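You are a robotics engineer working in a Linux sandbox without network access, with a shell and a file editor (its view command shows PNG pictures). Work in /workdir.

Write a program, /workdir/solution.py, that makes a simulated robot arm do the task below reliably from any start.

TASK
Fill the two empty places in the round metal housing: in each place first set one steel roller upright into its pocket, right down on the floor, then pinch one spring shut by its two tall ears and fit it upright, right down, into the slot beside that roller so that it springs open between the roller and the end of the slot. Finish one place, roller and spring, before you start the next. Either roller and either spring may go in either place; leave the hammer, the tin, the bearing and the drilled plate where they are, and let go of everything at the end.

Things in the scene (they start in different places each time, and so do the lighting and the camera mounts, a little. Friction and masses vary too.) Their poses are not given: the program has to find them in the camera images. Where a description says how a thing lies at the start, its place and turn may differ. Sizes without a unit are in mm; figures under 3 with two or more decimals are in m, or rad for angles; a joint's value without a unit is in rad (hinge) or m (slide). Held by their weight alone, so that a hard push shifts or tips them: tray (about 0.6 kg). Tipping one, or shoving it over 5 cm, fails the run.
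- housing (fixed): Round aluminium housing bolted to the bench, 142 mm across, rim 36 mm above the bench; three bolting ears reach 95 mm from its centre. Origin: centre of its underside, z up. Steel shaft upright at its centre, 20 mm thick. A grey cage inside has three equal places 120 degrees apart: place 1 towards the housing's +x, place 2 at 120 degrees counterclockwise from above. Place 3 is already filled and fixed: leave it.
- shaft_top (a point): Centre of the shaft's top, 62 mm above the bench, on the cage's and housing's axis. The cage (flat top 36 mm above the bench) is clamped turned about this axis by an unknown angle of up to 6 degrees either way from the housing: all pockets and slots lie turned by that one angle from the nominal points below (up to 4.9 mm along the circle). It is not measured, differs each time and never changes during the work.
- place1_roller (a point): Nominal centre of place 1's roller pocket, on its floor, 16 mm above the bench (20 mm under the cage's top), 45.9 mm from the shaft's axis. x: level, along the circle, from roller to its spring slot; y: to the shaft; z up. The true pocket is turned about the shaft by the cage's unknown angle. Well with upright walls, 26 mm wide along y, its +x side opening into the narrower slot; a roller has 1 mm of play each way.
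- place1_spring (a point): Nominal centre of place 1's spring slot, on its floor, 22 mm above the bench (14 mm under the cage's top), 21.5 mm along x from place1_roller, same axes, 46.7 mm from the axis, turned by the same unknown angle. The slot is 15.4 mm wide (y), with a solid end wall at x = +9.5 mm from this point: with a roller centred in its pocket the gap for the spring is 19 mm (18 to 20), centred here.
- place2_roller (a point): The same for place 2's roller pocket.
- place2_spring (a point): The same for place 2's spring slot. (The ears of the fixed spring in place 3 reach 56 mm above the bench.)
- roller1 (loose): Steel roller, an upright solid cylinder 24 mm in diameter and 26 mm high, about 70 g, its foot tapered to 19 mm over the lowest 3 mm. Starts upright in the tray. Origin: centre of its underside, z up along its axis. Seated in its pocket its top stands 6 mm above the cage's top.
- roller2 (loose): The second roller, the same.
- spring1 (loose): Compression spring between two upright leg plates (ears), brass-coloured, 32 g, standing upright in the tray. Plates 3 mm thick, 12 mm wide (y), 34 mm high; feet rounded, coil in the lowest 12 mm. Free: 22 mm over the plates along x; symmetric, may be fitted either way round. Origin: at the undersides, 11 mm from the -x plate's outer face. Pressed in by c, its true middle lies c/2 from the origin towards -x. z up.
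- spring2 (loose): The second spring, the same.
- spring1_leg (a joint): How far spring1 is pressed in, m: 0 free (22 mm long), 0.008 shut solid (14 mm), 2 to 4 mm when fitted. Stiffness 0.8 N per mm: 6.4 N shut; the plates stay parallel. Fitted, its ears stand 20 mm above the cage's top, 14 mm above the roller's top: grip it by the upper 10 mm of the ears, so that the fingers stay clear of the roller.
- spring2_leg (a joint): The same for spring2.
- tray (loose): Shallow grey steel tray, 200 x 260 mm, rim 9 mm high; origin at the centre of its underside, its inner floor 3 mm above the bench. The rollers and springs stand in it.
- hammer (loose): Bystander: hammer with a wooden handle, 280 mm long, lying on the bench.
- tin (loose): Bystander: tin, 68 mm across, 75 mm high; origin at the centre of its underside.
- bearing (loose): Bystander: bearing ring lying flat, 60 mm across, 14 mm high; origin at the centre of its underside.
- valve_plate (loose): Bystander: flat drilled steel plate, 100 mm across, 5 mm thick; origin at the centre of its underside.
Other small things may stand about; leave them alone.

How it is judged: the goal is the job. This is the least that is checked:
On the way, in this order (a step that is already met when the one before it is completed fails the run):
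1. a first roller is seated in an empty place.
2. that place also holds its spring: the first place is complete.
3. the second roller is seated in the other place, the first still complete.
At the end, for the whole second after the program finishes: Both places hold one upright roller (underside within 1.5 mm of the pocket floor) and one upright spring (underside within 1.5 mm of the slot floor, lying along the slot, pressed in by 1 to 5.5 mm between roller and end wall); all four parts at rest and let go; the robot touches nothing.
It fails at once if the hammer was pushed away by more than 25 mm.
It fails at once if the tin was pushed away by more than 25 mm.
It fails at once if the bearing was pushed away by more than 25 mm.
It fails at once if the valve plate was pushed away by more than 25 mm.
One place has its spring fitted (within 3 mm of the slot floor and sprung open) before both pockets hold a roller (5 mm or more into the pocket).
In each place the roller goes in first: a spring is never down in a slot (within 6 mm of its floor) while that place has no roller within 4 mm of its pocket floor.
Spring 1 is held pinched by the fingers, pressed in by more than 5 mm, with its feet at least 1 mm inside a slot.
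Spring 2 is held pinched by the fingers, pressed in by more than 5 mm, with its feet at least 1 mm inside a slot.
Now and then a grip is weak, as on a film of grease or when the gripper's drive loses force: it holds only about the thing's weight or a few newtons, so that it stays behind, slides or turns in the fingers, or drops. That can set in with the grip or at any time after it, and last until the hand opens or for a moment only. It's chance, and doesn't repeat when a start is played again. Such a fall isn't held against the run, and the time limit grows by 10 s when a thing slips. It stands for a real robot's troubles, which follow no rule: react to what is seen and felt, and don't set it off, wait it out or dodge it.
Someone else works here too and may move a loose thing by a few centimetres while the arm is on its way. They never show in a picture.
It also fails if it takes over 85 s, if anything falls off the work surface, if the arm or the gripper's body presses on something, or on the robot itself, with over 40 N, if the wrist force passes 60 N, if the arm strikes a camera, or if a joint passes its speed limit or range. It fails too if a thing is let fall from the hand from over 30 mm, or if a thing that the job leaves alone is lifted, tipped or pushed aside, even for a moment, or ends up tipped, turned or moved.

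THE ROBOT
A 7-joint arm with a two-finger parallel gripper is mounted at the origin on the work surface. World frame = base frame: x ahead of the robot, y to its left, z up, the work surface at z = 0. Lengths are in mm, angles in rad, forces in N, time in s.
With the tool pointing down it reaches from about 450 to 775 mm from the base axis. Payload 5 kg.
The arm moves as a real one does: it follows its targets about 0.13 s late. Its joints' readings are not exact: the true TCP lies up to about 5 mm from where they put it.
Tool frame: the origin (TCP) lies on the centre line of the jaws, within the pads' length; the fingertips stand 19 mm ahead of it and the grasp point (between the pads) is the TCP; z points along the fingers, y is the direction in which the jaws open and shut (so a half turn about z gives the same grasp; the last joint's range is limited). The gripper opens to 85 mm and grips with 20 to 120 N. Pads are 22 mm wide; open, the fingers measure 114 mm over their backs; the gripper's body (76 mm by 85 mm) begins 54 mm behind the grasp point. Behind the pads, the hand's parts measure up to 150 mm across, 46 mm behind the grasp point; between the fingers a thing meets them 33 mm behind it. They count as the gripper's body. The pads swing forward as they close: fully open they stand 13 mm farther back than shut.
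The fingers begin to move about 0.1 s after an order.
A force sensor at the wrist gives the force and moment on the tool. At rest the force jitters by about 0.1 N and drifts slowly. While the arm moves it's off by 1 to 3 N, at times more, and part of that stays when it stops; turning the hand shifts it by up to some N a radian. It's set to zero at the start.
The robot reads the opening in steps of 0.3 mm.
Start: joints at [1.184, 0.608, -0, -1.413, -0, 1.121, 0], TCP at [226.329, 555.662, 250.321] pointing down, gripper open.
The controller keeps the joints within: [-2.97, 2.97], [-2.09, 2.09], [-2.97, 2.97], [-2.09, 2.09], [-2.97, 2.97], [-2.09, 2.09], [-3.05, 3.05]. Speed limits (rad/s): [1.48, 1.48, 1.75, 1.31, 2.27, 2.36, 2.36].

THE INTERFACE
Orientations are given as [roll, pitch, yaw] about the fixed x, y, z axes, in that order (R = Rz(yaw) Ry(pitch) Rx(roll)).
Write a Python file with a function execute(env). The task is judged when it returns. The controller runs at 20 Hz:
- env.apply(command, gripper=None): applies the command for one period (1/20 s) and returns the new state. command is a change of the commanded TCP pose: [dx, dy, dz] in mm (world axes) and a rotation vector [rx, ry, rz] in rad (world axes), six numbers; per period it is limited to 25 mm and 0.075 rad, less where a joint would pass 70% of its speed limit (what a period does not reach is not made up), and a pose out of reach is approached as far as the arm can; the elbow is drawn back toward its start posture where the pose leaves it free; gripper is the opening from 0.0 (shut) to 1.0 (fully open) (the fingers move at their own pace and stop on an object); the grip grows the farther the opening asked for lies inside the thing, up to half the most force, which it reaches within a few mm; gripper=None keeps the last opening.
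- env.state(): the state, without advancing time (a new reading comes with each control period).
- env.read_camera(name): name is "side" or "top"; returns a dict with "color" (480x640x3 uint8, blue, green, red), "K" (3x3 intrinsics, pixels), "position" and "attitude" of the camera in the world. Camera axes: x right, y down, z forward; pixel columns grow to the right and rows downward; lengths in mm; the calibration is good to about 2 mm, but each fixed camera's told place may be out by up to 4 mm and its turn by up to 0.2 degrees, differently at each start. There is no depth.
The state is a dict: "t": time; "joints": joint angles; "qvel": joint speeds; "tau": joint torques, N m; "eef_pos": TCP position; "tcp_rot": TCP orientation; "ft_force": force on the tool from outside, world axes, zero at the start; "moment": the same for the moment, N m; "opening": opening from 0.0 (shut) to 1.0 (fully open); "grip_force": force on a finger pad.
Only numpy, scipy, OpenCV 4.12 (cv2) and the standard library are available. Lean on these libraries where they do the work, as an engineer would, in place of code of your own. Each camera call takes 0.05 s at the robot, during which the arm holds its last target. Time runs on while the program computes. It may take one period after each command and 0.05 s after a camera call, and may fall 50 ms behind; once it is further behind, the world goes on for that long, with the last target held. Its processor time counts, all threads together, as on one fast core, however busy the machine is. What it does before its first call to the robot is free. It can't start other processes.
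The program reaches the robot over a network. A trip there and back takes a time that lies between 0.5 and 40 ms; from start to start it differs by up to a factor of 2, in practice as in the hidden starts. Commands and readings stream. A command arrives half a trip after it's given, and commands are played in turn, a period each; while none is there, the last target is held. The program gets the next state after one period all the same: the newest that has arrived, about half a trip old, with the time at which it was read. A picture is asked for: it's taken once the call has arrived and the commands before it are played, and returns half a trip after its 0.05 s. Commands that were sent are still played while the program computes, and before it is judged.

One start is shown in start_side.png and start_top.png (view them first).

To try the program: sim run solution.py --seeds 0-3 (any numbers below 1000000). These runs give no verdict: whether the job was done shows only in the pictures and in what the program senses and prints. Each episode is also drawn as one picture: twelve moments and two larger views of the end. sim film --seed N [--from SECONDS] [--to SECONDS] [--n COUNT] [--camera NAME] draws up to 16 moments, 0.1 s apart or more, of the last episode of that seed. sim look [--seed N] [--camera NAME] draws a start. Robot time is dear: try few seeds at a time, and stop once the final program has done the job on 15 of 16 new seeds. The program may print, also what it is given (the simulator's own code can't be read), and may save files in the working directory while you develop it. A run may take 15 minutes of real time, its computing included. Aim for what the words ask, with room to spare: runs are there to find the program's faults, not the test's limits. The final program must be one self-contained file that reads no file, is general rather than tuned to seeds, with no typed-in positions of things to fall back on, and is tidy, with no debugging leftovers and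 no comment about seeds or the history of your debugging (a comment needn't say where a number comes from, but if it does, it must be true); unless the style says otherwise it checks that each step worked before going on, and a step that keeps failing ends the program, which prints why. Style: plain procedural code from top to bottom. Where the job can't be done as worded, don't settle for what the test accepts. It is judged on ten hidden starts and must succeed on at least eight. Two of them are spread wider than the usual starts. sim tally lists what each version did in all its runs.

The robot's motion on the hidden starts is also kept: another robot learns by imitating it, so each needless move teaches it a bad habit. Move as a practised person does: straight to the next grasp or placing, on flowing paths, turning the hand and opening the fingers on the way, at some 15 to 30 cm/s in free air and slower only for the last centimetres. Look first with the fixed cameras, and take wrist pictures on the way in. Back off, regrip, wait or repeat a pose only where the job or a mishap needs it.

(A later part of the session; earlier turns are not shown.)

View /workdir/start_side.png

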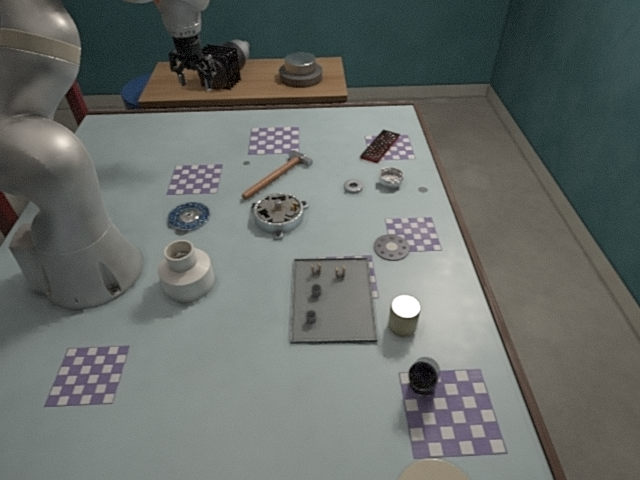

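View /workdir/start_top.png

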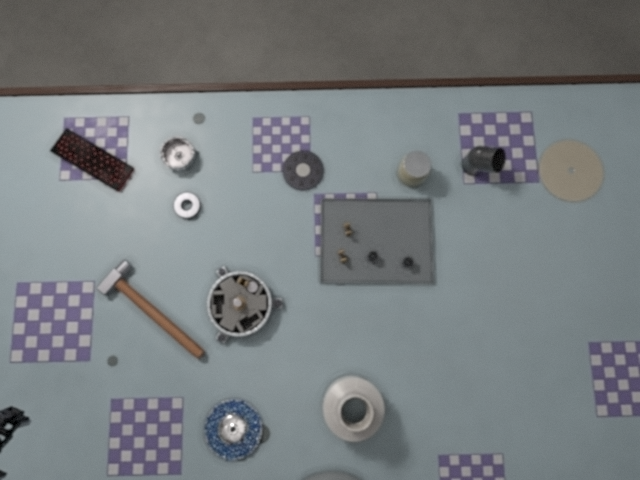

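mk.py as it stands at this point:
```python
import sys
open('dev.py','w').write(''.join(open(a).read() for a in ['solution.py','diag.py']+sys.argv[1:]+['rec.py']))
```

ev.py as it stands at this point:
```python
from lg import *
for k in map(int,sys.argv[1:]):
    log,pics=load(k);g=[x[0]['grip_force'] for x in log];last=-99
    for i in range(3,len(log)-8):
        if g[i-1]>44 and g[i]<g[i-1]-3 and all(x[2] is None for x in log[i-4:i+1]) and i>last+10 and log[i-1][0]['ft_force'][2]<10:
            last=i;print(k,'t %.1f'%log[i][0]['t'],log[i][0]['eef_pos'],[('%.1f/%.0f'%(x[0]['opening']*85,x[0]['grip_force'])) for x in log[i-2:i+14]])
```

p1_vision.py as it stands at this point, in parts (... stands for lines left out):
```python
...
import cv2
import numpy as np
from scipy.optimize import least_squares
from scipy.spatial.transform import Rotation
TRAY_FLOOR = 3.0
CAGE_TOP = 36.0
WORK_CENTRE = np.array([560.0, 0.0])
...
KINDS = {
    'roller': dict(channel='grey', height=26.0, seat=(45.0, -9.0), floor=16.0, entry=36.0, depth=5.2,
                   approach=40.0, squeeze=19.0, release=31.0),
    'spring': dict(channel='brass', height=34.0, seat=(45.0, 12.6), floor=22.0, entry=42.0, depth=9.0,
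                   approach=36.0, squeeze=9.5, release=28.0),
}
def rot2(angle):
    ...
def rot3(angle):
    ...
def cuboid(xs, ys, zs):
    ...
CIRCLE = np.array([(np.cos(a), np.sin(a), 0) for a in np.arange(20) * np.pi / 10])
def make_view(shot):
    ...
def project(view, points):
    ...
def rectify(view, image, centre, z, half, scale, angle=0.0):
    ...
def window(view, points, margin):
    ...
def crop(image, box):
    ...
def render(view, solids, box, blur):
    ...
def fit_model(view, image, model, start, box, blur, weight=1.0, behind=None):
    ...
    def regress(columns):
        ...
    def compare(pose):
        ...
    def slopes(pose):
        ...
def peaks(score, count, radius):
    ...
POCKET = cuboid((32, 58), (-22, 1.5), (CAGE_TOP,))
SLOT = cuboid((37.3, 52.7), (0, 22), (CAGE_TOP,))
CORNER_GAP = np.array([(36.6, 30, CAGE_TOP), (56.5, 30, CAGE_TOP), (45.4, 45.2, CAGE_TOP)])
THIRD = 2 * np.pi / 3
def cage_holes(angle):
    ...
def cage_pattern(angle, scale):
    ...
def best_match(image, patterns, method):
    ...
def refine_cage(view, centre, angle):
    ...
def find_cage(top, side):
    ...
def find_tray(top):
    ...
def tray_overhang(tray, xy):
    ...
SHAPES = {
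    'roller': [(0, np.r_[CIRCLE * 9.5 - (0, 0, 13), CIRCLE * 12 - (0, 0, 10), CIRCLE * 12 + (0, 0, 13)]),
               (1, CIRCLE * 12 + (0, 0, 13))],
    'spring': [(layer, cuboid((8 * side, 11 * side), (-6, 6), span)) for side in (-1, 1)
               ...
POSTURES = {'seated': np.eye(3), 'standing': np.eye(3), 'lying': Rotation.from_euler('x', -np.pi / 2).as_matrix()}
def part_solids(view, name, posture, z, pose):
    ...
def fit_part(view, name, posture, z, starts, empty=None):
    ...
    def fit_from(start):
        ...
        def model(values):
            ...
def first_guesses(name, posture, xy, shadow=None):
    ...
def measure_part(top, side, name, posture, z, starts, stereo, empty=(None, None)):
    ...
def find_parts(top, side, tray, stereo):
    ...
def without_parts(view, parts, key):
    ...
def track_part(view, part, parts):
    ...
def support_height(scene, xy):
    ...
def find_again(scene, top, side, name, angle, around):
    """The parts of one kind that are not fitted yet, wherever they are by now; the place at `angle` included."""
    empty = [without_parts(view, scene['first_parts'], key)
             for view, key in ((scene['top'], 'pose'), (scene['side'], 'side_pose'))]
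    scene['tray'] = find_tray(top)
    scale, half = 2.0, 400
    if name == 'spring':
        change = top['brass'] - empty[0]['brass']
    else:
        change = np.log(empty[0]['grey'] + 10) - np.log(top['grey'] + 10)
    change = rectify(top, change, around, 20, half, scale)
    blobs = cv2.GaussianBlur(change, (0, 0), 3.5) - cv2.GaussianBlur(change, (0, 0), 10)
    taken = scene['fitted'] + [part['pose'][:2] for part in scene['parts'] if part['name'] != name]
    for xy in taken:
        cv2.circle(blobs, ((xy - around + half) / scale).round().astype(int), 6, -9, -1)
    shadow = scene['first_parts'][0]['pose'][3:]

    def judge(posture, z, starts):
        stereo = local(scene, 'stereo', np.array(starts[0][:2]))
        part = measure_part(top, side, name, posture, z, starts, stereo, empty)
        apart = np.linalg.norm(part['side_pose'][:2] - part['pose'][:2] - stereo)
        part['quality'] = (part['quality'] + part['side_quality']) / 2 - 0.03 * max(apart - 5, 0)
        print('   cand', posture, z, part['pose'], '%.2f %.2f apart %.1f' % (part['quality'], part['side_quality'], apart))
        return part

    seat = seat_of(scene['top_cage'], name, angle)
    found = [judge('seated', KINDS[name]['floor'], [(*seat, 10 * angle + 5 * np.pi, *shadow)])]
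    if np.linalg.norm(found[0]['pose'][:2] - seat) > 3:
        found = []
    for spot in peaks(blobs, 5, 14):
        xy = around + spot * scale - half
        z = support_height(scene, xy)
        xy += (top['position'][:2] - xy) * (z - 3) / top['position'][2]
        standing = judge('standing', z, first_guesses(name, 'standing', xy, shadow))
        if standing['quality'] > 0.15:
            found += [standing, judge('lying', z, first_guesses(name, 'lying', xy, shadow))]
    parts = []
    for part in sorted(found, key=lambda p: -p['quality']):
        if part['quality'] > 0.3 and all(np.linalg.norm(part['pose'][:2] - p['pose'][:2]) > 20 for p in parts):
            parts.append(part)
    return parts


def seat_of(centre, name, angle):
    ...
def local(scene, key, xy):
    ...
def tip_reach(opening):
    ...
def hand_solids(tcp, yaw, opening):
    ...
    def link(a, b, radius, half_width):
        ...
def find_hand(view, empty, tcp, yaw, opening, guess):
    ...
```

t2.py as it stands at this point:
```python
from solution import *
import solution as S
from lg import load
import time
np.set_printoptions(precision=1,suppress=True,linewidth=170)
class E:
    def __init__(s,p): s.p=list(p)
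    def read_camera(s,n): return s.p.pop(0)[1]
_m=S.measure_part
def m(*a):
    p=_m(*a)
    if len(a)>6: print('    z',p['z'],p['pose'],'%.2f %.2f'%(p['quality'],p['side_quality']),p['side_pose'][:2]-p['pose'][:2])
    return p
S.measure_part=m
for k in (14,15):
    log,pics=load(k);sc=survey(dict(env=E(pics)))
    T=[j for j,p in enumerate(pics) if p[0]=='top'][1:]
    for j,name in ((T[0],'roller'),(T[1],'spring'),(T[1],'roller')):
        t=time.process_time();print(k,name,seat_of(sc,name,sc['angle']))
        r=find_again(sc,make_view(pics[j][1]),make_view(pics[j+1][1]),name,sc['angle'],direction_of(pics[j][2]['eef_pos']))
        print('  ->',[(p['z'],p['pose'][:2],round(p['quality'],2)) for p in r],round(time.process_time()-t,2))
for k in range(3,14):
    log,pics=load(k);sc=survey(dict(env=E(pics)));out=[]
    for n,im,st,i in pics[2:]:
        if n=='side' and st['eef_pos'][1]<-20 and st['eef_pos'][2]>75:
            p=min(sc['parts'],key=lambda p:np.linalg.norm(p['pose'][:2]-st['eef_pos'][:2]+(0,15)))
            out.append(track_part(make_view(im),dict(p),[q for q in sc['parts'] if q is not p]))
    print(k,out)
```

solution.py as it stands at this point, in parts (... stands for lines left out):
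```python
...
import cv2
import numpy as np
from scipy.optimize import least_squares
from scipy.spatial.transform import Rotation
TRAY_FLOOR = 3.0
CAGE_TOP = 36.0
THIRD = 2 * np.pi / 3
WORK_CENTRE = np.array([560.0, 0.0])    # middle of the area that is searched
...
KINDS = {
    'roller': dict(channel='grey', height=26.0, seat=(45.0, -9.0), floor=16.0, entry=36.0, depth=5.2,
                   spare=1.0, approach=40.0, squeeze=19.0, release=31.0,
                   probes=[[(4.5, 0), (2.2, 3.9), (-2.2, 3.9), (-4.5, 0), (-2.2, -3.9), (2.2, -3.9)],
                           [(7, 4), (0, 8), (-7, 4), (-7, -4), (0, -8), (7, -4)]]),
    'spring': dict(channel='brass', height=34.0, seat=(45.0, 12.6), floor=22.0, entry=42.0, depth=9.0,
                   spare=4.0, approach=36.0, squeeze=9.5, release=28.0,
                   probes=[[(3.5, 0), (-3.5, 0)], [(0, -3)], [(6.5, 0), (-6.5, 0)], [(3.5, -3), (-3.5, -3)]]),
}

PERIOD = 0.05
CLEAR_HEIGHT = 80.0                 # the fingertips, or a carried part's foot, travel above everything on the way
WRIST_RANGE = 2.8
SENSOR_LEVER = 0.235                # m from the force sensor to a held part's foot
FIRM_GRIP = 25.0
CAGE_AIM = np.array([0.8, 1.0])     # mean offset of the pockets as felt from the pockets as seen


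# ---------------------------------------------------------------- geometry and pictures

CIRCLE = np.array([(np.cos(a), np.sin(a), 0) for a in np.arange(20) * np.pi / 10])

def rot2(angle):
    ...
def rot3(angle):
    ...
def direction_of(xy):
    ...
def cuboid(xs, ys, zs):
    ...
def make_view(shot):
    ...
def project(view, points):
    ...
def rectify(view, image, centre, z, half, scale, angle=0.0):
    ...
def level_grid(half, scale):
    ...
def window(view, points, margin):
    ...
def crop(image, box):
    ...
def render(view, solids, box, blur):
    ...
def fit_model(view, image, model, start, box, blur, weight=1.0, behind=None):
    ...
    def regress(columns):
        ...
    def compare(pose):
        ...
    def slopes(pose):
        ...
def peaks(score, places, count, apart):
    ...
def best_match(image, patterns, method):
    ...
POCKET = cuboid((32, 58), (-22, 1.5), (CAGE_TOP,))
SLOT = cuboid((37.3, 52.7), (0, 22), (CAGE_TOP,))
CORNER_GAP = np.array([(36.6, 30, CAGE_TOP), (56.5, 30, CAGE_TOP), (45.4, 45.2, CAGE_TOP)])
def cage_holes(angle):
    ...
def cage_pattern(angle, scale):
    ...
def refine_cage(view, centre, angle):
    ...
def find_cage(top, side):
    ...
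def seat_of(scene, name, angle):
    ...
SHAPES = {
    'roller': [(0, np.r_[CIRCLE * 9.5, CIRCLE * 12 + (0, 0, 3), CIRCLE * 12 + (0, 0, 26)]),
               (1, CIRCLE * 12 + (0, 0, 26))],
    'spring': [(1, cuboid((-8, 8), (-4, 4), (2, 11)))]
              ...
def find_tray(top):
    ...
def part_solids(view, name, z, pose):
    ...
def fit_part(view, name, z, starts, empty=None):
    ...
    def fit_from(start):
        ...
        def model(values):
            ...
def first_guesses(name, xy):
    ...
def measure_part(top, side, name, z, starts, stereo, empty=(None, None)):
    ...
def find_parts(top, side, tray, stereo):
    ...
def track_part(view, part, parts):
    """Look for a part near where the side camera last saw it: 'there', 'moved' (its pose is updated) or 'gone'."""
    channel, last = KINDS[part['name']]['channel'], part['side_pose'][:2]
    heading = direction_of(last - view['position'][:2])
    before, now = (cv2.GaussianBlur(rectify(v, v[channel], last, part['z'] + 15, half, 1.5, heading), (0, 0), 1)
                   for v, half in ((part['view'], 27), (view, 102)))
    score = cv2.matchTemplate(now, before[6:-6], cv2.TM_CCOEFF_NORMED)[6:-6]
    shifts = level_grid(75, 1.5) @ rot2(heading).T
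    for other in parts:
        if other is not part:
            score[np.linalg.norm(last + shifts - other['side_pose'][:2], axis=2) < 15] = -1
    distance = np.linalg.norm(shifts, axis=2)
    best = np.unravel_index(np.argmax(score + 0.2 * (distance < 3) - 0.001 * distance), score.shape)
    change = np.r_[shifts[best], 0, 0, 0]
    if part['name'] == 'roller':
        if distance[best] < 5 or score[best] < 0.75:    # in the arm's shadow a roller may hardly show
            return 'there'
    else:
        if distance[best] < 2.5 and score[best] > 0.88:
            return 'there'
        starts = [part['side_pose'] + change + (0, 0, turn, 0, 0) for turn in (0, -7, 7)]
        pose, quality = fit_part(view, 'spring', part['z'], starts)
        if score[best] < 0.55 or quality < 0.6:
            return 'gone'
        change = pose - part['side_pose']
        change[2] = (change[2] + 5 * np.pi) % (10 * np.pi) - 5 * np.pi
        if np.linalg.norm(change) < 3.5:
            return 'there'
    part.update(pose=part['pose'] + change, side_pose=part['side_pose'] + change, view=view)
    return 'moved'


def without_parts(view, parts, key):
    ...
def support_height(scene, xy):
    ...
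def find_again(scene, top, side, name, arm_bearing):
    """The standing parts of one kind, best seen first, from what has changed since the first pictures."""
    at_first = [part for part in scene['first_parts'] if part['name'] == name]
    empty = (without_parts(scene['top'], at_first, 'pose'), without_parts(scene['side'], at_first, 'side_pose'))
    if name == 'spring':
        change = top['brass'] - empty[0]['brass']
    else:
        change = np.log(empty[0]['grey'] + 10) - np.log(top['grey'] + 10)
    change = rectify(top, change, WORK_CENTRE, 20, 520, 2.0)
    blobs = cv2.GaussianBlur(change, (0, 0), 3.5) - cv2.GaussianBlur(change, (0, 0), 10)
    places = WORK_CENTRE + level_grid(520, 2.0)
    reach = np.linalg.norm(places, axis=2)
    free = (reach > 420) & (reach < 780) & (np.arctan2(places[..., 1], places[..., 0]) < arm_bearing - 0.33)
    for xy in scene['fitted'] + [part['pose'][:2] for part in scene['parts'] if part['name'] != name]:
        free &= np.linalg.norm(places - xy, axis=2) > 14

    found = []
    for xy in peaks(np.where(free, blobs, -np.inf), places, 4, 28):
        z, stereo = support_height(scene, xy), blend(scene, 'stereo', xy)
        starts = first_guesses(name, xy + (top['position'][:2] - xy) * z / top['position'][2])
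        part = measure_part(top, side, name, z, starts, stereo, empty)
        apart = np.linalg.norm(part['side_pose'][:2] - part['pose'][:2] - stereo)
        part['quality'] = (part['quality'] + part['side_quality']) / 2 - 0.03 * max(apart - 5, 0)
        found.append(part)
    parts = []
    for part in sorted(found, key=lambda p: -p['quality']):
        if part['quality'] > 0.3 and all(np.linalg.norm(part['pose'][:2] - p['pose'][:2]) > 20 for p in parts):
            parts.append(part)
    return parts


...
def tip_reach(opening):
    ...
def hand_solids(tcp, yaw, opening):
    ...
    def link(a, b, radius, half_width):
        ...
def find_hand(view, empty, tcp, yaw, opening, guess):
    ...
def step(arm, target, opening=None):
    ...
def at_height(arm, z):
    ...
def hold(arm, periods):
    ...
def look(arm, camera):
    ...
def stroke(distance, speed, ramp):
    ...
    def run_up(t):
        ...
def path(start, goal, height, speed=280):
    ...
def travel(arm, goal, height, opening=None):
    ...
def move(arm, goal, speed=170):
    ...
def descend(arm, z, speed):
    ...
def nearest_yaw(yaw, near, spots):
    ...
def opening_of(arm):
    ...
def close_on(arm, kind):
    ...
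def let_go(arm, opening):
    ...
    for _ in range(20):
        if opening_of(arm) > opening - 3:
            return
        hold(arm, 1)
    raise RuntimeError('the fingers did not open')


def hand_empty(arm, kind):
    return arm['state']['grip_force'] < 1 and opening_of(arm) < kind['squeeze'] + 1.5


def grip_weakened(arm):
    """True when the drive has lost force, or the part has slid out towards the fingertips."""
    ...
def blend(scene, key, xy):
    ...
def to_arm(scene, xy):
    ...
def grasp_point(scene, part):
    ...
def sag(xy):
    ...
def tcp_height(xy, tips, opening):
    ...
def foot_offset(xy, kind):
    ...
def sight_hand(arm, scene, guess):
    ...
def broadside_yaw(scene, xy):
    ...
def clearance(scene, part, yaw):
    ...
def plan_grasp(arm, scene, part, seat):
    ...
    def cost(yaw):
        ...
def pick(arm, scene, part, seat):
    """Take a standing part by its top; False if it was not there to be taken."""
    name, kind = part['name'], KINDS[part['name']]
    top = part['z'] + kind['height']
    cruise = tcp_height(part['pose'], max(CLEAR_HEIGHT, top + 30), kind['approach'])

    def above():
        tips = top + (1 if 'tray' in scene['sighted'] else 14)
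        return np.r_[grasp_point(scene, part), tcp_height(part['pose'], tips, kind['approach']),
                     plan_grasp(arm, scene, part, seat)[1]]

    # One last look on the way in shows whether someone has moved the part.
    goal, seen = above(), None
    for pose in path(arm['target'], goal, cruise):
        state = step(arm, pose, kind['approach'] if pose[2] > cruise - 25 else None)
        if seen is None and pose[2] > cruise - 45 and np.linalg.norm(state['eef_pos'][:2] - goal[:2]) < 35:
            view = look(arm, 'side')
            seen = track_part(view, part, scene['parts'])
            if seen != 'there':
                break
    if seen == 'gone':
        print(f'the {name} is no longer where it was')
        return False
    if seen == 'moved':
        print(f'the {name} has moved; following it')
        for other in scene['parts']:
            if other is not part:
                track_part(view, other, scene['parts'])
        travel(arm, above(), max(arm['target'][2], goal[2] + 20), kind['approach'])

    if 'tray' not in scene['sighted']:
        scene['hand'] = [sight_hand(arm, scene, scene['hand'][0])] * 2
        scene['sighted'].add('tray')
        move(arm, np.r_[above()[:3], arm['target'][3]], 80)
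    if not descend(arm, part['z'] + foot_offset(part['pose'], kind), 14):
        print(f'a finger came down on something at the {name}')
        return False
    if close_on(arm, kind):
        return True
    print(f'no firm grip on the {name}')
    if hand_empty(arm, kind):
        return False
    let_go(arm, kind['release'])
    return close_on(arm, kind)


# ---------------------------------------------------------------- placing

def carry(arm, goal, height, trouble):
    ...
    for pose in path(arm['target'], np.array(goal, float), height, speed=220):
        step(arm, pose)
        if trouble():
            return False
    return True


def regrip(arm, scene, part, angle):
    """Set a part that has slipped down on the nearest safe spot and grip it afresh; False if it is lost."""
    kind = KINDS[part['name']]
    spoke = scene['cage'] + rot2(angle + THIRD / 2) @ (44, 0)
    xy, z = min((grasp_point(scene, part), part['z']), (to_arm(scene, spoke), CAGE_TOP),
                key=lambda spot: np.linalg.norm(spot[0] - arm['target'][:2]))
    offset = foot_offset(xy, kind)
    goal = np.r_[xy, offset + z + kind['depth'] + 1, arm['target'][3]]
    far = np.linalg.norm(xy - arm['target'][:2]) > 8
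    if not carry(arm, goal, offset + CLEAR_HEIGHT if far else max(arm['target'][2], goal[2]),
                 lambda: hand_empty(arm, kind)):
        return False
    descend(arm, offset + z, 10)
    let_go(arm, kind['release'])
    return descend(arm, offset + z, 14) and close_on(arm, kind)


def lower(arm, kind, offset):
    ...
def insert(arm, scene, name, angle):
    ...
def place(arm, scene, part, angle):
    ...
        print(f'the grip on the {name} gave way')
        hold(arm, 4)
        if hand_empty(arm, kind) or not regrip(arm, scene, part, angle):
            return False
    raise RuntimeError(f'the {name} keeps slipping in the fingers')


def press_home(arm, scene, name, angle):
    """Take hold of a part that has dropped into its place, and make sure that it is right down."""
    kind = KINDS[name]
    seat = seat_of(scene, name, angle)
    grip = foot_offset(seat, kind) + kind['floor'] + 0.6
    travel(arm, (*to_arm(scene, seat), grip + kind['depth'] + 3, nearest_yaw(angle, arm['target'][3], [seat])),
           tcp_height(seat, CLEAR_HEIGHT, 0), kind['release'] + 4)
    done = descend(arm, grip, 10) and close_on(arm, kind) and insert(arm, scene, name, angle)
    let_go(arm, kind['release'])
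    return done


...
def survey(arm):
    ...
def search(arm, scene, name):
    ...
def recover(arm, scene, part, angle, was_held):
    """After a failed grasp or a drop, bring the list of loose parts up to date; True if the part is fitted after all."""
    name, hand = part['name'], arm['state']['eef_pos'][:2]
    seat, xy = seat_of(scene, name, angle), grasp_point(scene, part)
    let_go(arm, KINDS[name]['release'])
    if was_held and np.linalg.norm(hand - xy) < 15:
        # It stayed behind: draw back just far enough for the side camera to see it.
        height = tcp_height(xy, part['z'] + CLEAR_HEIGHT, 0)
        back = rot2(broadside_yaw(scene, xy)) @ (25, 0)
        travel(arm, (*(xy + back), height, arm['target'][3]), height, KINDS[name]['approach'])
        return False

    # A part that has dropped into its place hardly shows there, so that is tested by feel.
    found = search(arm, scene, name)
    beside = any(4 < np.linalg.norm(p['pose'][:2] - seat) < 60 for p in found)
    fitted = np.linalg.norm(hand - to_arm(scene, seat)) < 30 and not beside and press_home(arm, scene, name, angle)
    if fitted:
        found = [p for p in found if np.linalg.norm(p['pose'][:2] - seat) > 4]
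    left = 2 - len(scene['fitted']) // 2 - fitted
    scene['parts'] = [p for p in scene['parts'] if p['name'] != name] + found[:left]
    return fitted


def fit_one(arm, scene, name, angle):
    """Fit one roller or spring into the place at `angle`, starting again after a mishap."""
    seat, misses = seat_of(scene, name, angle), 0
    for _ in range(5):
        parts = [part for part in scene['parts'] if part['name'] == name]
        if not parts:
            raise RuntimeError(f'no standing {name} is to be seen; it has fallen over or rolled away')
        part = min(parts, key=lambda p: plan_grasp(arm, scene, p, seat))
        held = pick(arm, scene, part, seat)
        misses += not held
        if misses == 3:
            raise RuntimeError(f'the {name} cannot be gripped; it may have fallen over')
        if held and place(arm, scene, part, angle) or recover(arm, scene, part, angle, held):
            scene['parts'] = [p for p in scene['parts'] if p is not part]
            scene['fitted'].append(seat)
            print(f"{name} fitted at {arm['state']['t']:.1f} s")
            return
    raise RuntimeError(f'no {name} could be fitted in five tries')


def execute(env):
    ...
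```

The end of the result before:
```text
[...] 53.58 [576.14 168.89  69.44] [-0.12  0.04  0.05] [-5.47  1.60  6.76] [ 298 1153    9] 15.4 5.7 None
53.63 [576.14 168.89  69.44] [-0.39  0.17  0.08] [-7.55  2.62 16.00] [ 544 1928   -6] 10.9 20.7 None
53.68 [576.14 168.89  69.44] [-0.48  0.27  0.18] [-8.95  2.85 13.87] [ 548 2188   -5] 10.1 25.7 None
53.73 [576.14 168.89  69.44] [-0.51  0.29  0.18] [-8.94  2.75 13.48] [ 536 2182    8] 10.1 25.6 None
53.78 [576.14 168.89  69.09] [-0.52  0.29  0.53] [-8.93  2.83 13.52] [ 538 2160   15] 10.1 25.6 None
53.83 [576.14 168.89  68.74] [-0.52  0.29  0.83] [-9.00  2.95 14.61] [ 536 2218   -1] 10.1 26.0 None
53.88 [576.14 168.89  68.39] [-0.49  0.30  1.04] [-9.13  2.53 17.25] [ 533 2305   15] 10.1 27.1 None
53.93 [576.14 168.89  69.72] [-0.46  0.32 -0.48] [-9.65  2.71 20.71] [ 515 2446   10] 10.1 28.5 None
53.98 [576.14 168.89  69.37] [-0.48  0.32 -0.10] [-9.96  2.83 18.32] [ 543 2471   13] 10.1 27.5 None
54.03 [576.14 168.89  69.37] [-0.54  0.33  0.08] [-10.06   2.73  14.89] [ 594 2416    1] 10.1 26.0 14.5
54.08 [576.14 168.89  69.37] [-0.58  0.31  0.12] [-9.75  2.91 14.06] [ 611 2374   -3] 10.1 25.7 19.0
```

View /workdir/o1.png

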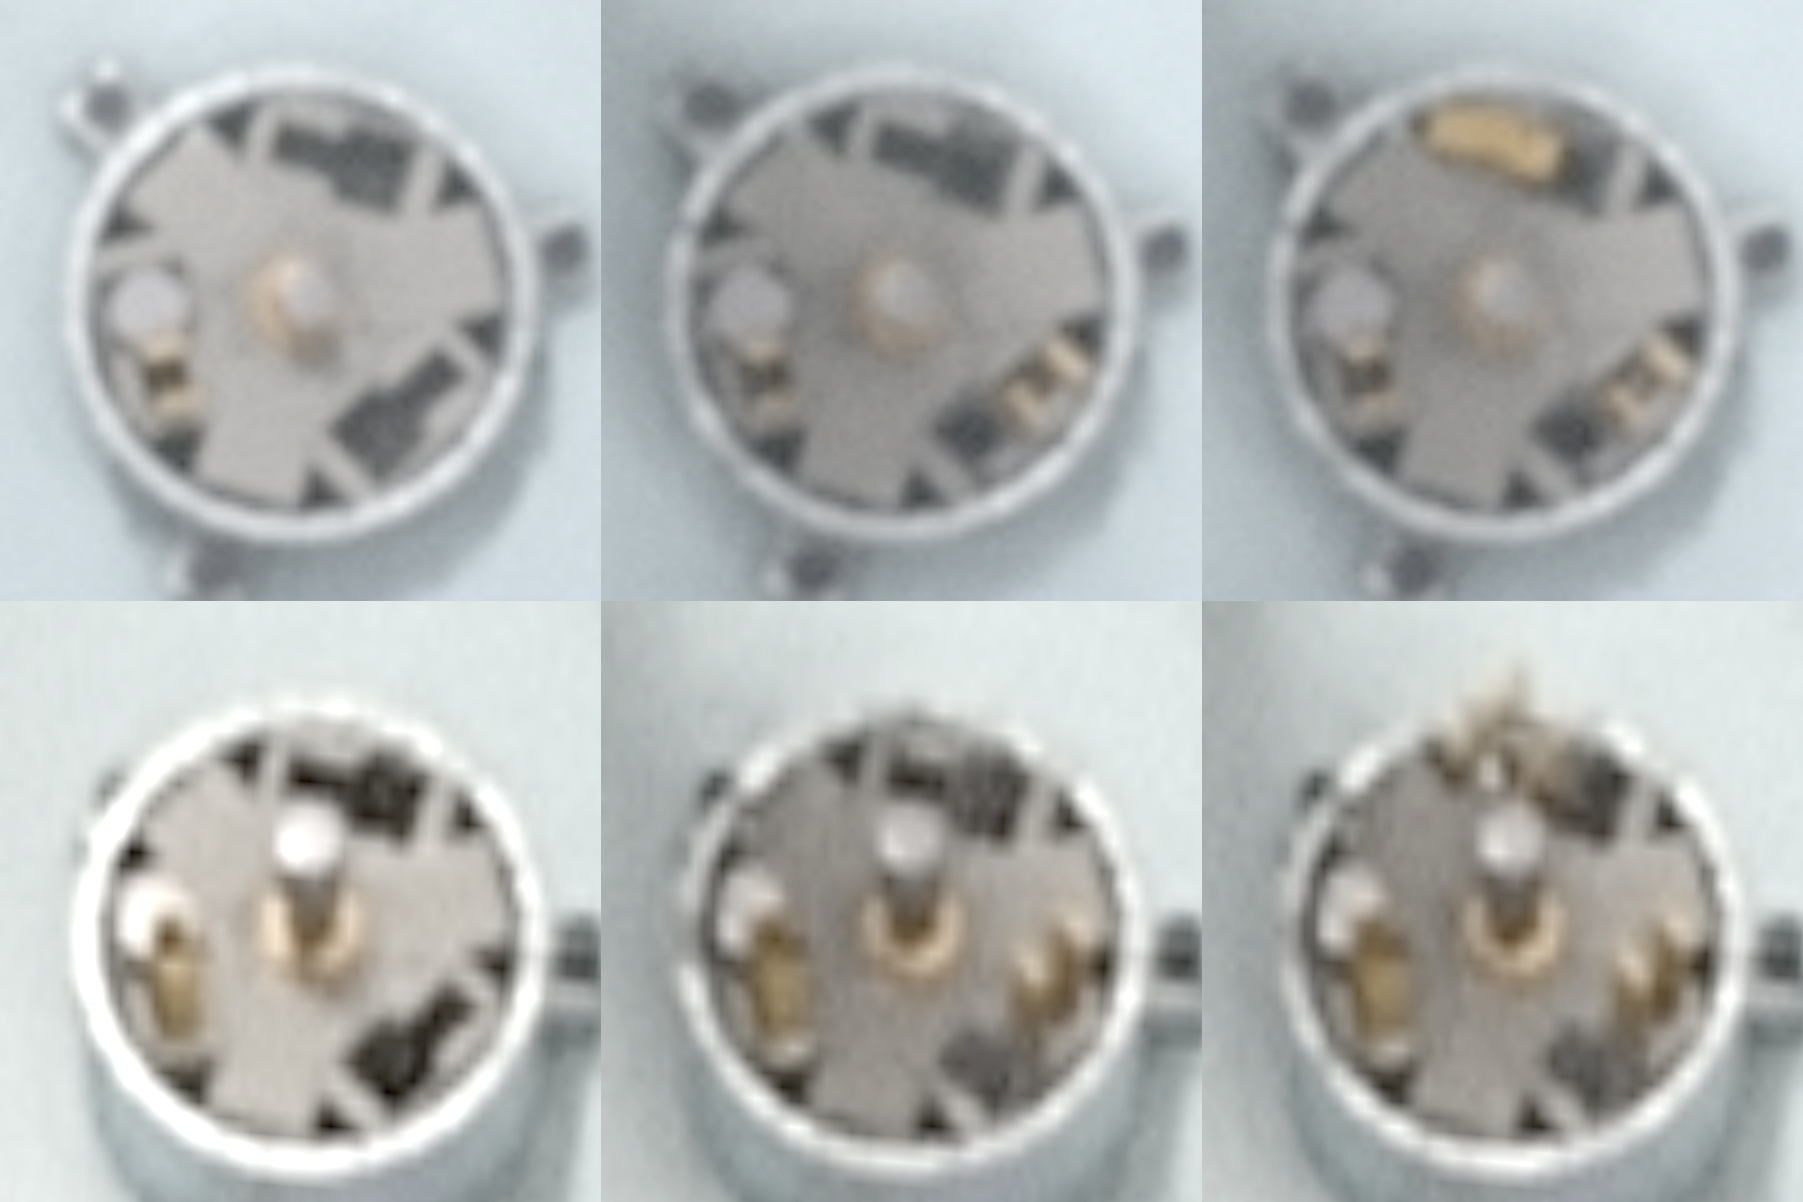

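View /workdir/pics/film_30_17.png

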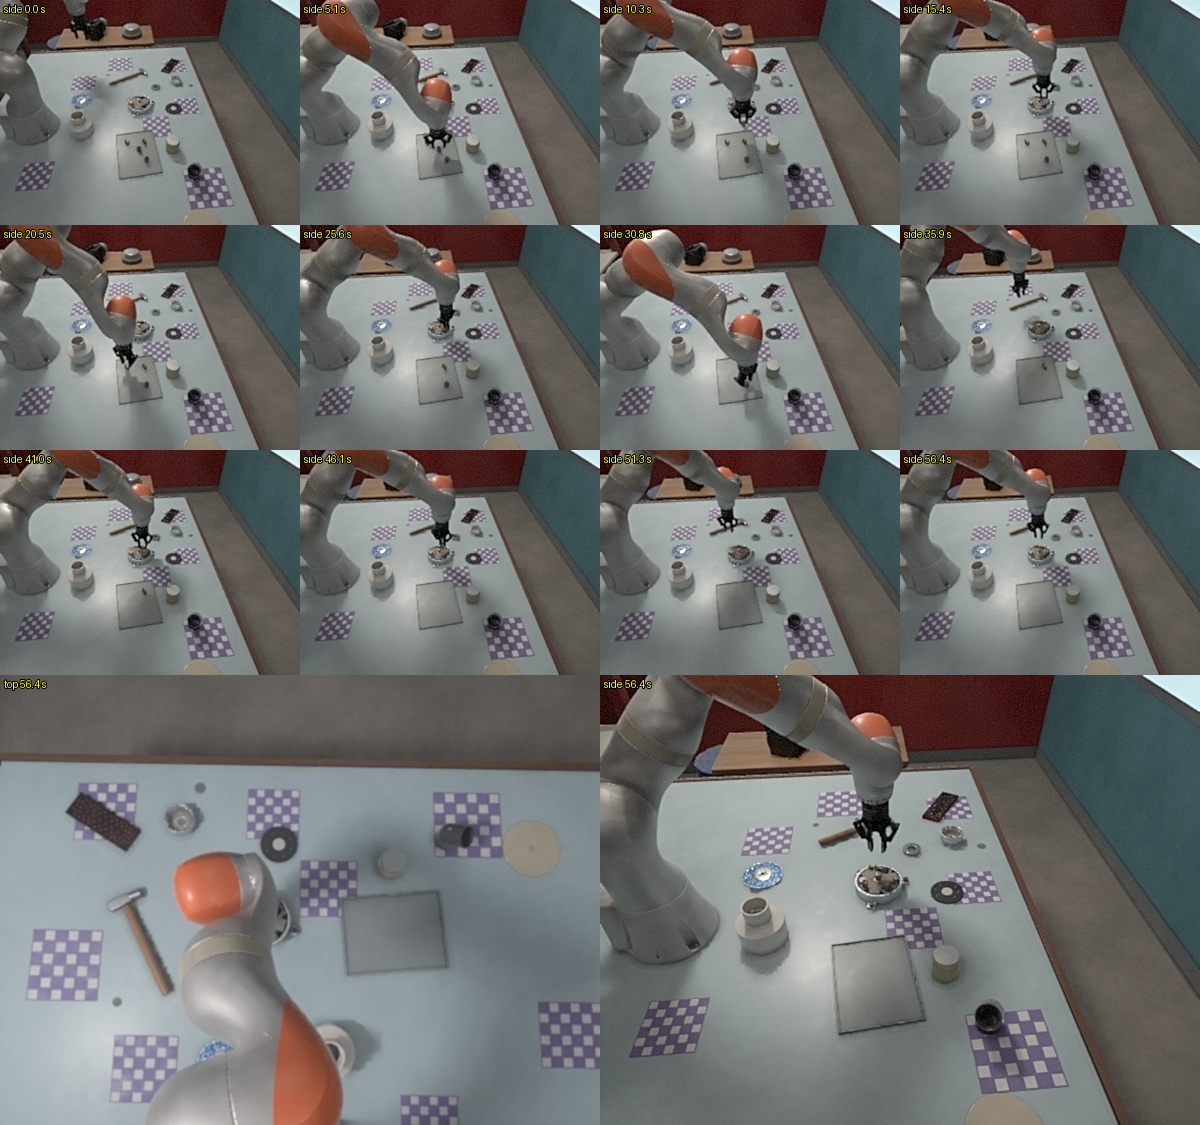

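```bash
cd /workdir; python3 - <<'E'
s=open('solution.py').read()
def rep(a,b):
    global s
    assert s.count(a)==1,a
    s=s.replace(a,b)
rep("FIRM_GRIP = 25.0\n","FIRM_GRIP = 40.0                    # a part gripped askew, or by too little of its top, reads less\n")
rep('''    for xy in scene['fitted'] + [part['pose'][:2] for part in scene['parts'] if part['name'] != name]:
        free &= np.linalg.norm(places - xy, axis=2) > 14

''','''    taken = scene['fitted'] + [part['pose'][:2] for part in scene['parts'] if part['name'] != name]
    for xy in taken:
        free &= np.linalg.norm(places - xy, axis=2) > 14
''')
rep('''        if part['quality'] > 0.3 and all(np.linalg.norm(part['pose'][:2] - p['pose'][:2]) > 20 for p in parts):
            parts.append(part)
''','''        if part['quality'] > 0.4 and all(np.linalg.norm(part['pose'][:2] - xy) > 14 for xy in taken):
            parts.append(part)
            taken.append(part['pose'][:2])
''')
rep('''    descend(arm, offset + z, 10)
    let_go(arm, kind['release'])
    return descend(arm, offset + z, 14) and close_on(arm, kind)
''','''    descend(arm, offset + z - 12, 10)
    return grip_again(arm, kind, offset + z)
''')
rep('''def regrip(''','''def grip_again(arm, kind, z):
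    """Let go of a part that stands on something and grip it anew with the TCP at height z."""
    let_go(arm, kind['release'])
    if arm['target'][2] < z:
        move(arm, at_height(arm, z), 60)
    descend(arm, z, 12)
    return close_on(arm, kind)


def regrip(''')
rep('''            let_go(arm, kind['release'])
            grip = offset + kind['floor'] + 0.6
            step(arm, at_height(arm, max(arm['target'][2], grip)))
            descend(arm, grip, 12)
            if not close_on(arm, kind):
''','''            if not grip_again(arm, kind, offset + kind['floor'] + 0.6):
''')
rep('''    if hand_empty(arm, kind):
        return False
    let_go(arm, kind['release'])
    return close_on(arm, kind)
''','''    return not hand_empty(arm, kind) and grip_again(arm, kind, arm['target'][2])
''')
a=s.index("def grip_again(");b=s.index("def regrip(")
g=s[a:b];s=s[:a]+s[b:];rep("def hand_empty(",g+"def hand_empty(")
rep('''def press_home(arm, scene, name, angle):
    """Take hold of a part that has dropped into its place, and make sure that it is right down."""
    kind = KINDS[name]
''','''def press_home(arm, scene, part, angle):
    """Feel for a part that may have dropped into its place; True once it is there and right down."""
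    name, kind = part['name'], KINDS[part['name']]
''')
rep('''    done = descend(arm, grip, 10) and close_on(arm, kind) and insert(arm, scene, name, angle)
    let_go(arm, kind['release'])
    return done
''','''    if not descend(arm, grip, 10):
        return False
    done = close_on(arm, kind) and insert(arm, scene, name, angle)
    if not done and not hand_empty(arm, kind):
        print(f'the {name} is askew in its place; taking it out again')
        if regrip(arm, scene, part, angle) and place(arm, scene, part, angle):
            return True
    let_go(arm, kind['release'])
    return done
''')
a=s.index("    # A part that has dropped into its place hardly");b=s.index("def fit_one")
s=s[:a]+'''    # A part that has dropped into its place hardly shows there, so that is tested by feel.
    found, fitted = search(arm, scene, name), False
    gaps = [np.linalg.norm(p['pose'][:2] - seat) for p in found]
    if np.linalg.norm(hand - to_arm(scene, seat)) < 30 and not any(6 < gap < 60 for gap in gaps):
        fitted = press_home(arm, scene, part, angle)
        found = [p for p, gap in zip(found, gaps) if gap > 6] if fitted else search(arm, scene, name)
    left = 2 - len(scene['fitted']) // 2 - fitted
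    scene['parts'] = [p for p in scene['parts'] if p['name'] != name] + found[:left]
    return fitted


'''+s[b:]
open('solution.py','w').write(s)
E
echo "NUDGE=[1,3];FAULTS=[(1,'weak',45,23,3),(2,'weak',60,25,3)]" > cfg.py; python3 mk.py cfg.py faults.py; sim run dev.py --seeds 17; python3 ev.py 19
```

```text
seed 17: ran (70.29 s, 2.83 s of it while the program computed)
  peaks (forces smoothed over 0.04 s; joint_speed as a share of its limit): {'wrist_N': 24.52, 'joint_speed': 0.5}
  printed:
       NUDGE roller [ 584.41 -264.47] [ 17.63 -24.27   0.  ]
       NUDGE spring [ 493.57 -158.9 ] [-24.27  17.63   0.  ]
       11.0 lower floor 0.16 [0. 0.] None grip 53
    roller fitted at 11.3 s
    the spring has moved; following it
       WEAK 17.4333
       17.6 lower loose 20.02 [0. 0.] None grip 1
    the grip on the spring gave way
       found [(3.0, array([ 581.96, -161.24]), 0.95), (36.0, array([609.07, 100.58]), 0.47)]
    the spring is askew in its place; taking it out again
       found [(3.0, array([ 582.06, -161.36]), 0.95), (36.0, array([612.2 , 134.54]), 0.75), (3.0, array([ 599.98, -286.28]), 0.41)]
       39.2 lower floor 0.34 [0. 0.] None grip 52
    spring fitted at 39.5 s
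       WEAK 45.5583
    the grip on the roller gave way
       found []
       52.3 lower floor 0.75 [0. 0.] None grip 50
    roller fitted at 52.6 s
    the spring has moved; following it
    no firm grip on the spring
       found [(3.0, array([ 551.53, -204.2 ]), 0.62), (3.0, array([ 598.39, -287.58]), 0.6), (36.0, array([613.15, 134.5 ]), 0.55)]
    the spring is no longer where it was
       found [(3.0, array([ 601.23, -289.1 ]), 0.61), (36.0, array([612.92, 134.43]), 0.61)]
    the spring is no longer where it was
    stopped: the spring cannot be gripped; it may have fallen over
    log 20 430068
seed 17 drawn, picture: /workdir/pics/film_31_17.png
1 run
19 t 5.9 [ 558.22 -206.04   45.97] ['20.1/53', '20.1/53', '21.0/36', '23.1/6', '23.4/1', '21.3/1', '19.2/0', '18.9/0', '18.9/0', '21.6/0', '24.5/0', '27.5/0', '30.4/0', '31.0/0', '31.0/0', '34.6/0']
19 t 40.4 [596.44 162.55  59.11] ['20.1/49', '20.1/50', '22.5/13', '23.1/5', '21.9/21', '20.1/53', '20.1/54', '20.1/54', '20.1/53', '20.1/53', '22.5/13', '25.1/0', '27.8/0', '30.4/0', '31.0/0', '31.0/0']
```

```bash
cd /workdir; cat > t5.py <<'E'
exec(open('t2.py').read().split('for k in (14,15)')[0])
import glob
_bm=S.best_match
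def bm(image,patterns,method):
    r=_bm(image,patterns,method)
    if len(patterns)>1:
        M=np.array([cv2.matchTemplate(image,p,method) for a,p in patterns]);i=np.unravel_index(M.argmax(),M.shape);b=M[i]
        if method==cv2.TM_CCORR: M[:,max(i[1]-8,0):i[1]+9,max(i[2]-8,0):i[2]+9]=-1
        else: M[[(i[0]+d)%72 for d in range(-5,6)]]=-1
        print('%.3f/%.3f'%(b,M.max()),end=' ')
    return r
S.best_match=bm
_f=S.fit_model
def f(*a,**k):
    r=_f(*a,**k)
    if 'weight' in k: print('%.2f'%r[1],end=' ')
    return r
S.fit_model=f
seen=set()
for k in range(21):
    log,pics=load(k);key=pics[0][1]['position'][0]
    if key in seen: continue
    seen.add(key);sc=survey(dict(env=E(pics)))
    print(k,' '.join('%.2f/%.2f'%(p['quality'],p['side_quality']) for p in sc['parts']),np.array([(p['side_pose']-p['pose'])[:2]-sc['stereo'][1] for p in sc['parts']]).ravel(),'gap %.0f'%min(np.linalg.norm(p['pose'][:2]-q['pose'][:2]) for p in sc['parts'] for q in sc['parts'] if p is not q))
log,pics=load(20)
P=np.array([x[0]['eef_pos'] for x in log]);t=np.array([x[0]['t'] for x in log]);v=np.linalg.norm(np.diff(P,axis=0),axis=1)/np.diff(t)
print(' '.join('%d'%x for x in v[t[1:]<17.4]))
E
OMP_NUM_THREADS=1 python3 t5.py
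```

```text
0.720/0.565 0.87 0.82 0.039/0.020 0 0.97/0.97 0.96/0.92 0.95/0.94 0.93/0.88 [ 1.3 -1.9  1.1 -1.4 -0.3  4.5  0.4  3.8] gap 62
0.743/0.563 0.89 0.82 0.031/0.016 1 0.92/0.85 0.92/0.84 0.95/0.92 0.93/0.90 [ 1.8 -4.1 -0.3 -1.5 -0.8  0.3  1.3  2.0] gap 47
0.779/0.611 0.88 0.86 0.037/0.018 2 0.95/0.96 0.96/0.96 0.96/0.96 0.92/0.87 [ 1.3 -2.4  1.2 -2.7  0.3  0.9 -0.1  2.9] gap 71
0.684/0.574 0.88 0.79 0.035/0.019 3 0.98/0.87 0.98/0.89 0.94/0.93 0.92/0.97 [ 2.3 -2.7  2.1 -3.0  0.2  2.2 -0.4  1.7] gap 57
0.701/0.555 0.86 0.86 0.038/0.019 4 0.97/0.94 0.96/0.94 0.95/0.94 0.85/0.92 [ 0.5 -0.5  0.4 -0.2 -0.8  7.7  0.5  5.2] gap 79
0.704/0.555 0.87 0.85 0.031/0.016 5 0.96/0.96 0.96/0.97 0.92/0.97 0.93/0.96 [ 1.6 -4.7  2.1 -5.1 -0.4  0.5  0.3  0.9] gap 59
0.737/0.577 0.89 0.80 0.032/0.019 6 0.91/0.90 0.83/0.70 0.92/0.89 0.94/0.93 [-0.2 -1.0 -1.8 -0.3 -2.3  5.0 -2.2  1.4] gap 52
0.741/0.587 0.87 0.83 0.040/0.021 7 0.97/0.87 0.96/0.94 0.95/0.91 0.91/0.91 [ 0.7 -2.5  1.0 -2.7 -1.1  3.0 -0.2  2.9] gap 60
0.745/0.575 0.86 0.74 0.034/0.015 9 0.97/0.91 0.96/0.85 0.93/0.94 0.87/0.81 [ 1.1  0.5  1.1 -0.3  1.0  5.3  0.1  4.0] gap 71
0.680/0.534 0.86 0.81 0.036/0.017 10 0.97/0.95 0.96/0.92 0.96/0.97 0.93/0.95 [ 2.4 -2.7  3.1 -3.7  2.8  1.9  1.7  2.2] gap 55
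0.726/0.564 0.87 0.82 0.035/0.019 11 0.97/0.90 0.96/0.89 0.92/0.90 0.88/0.96 [ 1.1 -3.7  1.0 -4.2 -1.2  1.6 -2.0  0.9] gap 56
0.709/0.567 0.86 0.80 0.029/0.014 12 0.89/0.58 0.91/0.85 0.93/0.96 0.91/0.85 [ 0.6  1.3  2.0 -5.1 -0.5  0.3 -0.0  4.4] gap 50
0.759/0.597 0.85 0.78 0.033/0.018 13 0.95/0.92 0.97/0.90 0.93/0.96 0.92/0.96 [ 2.0 -0.5  2.4 -2.9 -0.2  1.4 -0.1  3.6] gap 68
0.734/0.564 0.89 0.85 0.031/0.015 14 0.96/0.96 0.95/0.97 0.96/0.95 0.94/0.69 [ 0.0 -2.4 -0.5 -1.5  0.1 -0.5 -0.9 -0.1] gap 76
0.727/0.551 0.87 0.81 0.038/0.020 15 0.94/0.88 0.97/0.94 0.96/0.95 0.95/0.98 [-0.2 -0.2  0.2 -1.1 -0.3  3.3 -1.2  1.4] gap 52
0.711/0.552 0.91 0.77 0.032/0.016 16 0.97/0.91 0.93/0.55 0.95/0.89 0.70/0.94 [-0.7 -0.4  0.5 -2.6 -2.1  5.0 -0.8  6.6] gap 106
0.710/0.569 0.86 0.83 0.036/0.018 17 0.97/0.91 0.97/0.91 0.97/0.90 0.94/0.93 [ 1.8 -1.6  1.3 -2.7  0.4  3.6  0.5  3.0] gap 58
0.739/0.600 0.90 0.87 0.029/0.015 19 0.95/0.83 0.95/0.88 0.94/0.96 0.93/0.92 [ 0.7 -2.4  1.3 -4.0 -0.7  2.8 -1.1  3.5] gap 52
0 3 12 32 59 95 135 175 212 242 262 273 278 281 282 282 283 282 282 282 282 282 282 282 282 282 282 282 282 282 282 281 282 281 281 281 281 282 281 281 281 281 281 281 281 280 281 280 280 280 280 280 280 280 280 280 280 280 280 279 280 279 279 279 279 279 279 276 267 250 226 165 87 101 115 114 101 80 55 32 10 4 14 35 56 63 52 33 22 17 15 14 14 12 9 4 2 0 0 2 2 0 0 0 5 24 60 105 149 183 201 206 194 171 149 145 161 181 198 208 213 215 216 217 217 217 217 218 217 218 218 218 218 218 219 218 217 211 198 178 157 139 131 128 123 111 89 63 37 12 3 4 8 11 9 7 9 9 10 9 9 10 9 10 9 10 10 12 13 13 13 13 14 13 14 13 14 13 14 14 13 14 14 13 13 14 13 12 10 8 7 7 4 3 1 2 0 1 2 0 0 0 0 4 16 38 65 93 113 122 120 116 123 146 180 212 238 254 261 264 263 262 260 258 256 254 252 250 244 233 213 161 70 33 25 46 73 94 103 96 82 75 85 98 105 100 82 61 38 22 16 15 14 14 14 14 14 13 13 13 14 12 8 4 2 0 0 2 3 0 0 0 6 24 60 105 149 182 201 205 194 169 143 133 142 160 176 186 191 194 197 198 199 200 201 203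 204 205 206 207 208 209 210 211 212 211 206 193 174 152 132 118 113 106 93 74 51 30 17 14 13
```

```bash
cd /workdir; python3 - <<'E'
s=open('solution.py').read()
def rep(a,b):
    global s
    assert s.count(a)==1,a
    s=s.replace(a,b)
rep('''        if score[best] < 0.55 or quality < 0.6:
            return 'gone'
''','''        if score[best] < 0.55 or quality < 0.6:
            return 'there' if part.get('found_again') else 'gone'    # just seen by both cameras, it is only hidden
''')
rep("        found.append(part)\n","        found.append(dict(part, found_again=True))\n")
open('solution.py','w').write(s)
E
awk 'length>120{print FILENAME": "FNR}' solution.py; sim run solution.py --seeds 100-105
```

```text
solution.py: 868
seed 100: ran (49.22 s, 0.4 s of it while the program computed)
  peaks (forces smoothed over 0.04 s; joint_speed as a share of its limit): {'wrist_N': 18.51, 'joint_speed': 0.41}
  printed:
    the grip on the roller gave way
    the grip on the roller gave way
    roller fitted at 19.3 s
    spring fitted at 28.3 s
    roller fitted at 37.5 s
    spring fitted at 47.2 s
    both places are filled
seed 101: ran (49.88 s, 0.45 s of it while the program computed)
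  peaks (forces smoothed over 0.04 s; joint_speed as a share of its limit): {'wrist_N': 13.09, 'joint_speed': 0.4}
  printed:
    the grip on the roller gave way
    roller fitted at 15.4 s
    spring fitted at 25.1 s
    the grip on the roller gave way
    roller fitted at 38.1 s
    spring fitted at 47.8 s
    both places are filled
seed 102: ran (47.35 s, 0.42 s of it while the program computed)
  peaks (forces smoothed over 0.04 s; joint_speed as a share of its limit): {'wrist_N': 26.09, 'joint_speed': 0.35}
  printed:
    the grip on the roller gave way
    roller fitted at 14.4 s
    spring fitted at 23.1 s
    the grip on the roller gave way
    roller fitted at 35.5 s
    spring fitted at 45.3 s
    both places are filled
seed 103: ran (46.18 s, 0.41 s of it while the program computed)
  peaks (forces smoothed over 0.04 s; joint_speed as a share of its limit): {'wrist_N': 19.16, 'joint_speed': 0.33}
  printed:
    roller fitted at 12.8 s
    spring fitted at 22.8 s
    roller fitted at 33.1 s
    spring fitted at 44.1 s
    both places are filled
seed 104: ran (41.18 s, 0.45 s of it while the program computed)
  peaks (forces smoothed over 0.04 s; joint_speed as a share of its limit): {'wrist_N': 15.76, 'joint_speed': 0.38}
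  printed:
    the grip on the roller gave way
    roller fitted at 14.1 s
    spring fitted at 22.6 s
    roller fitted at 30.5 s
    spring fitted at 39.1 s
    both places are filled
seed 105: ran (44.77 s, 0.4 s of it while the program computed)
  peaks (forces smoothed over 0.04 s; joint_speed as a share of its limit): {'wrist_N': 18.92, 'joint_speed': 0.35}
  printed:
    roller fitted at 11.5 s
    spring fitted at 22.0 s
    roller fitted at 31.5 s
    spring fitted at 42.7 s
    both places are filled
seed 100 drawn, picture: /workdir/pics/film_37_100.png
seed 101 drawn, picture: /workdir/pics/film_37_101.png
seed 102 drawn, picture: /workdir/pics/film_37_102.png
seed 103 drawn, picture: /workdir/pics/film_37_103.png
seed 104 drawn, picture: /workdir/pics/film_37_104.png
seed 105 drawn, picture: /workdir/pics/film_37_105.png
6 run
```

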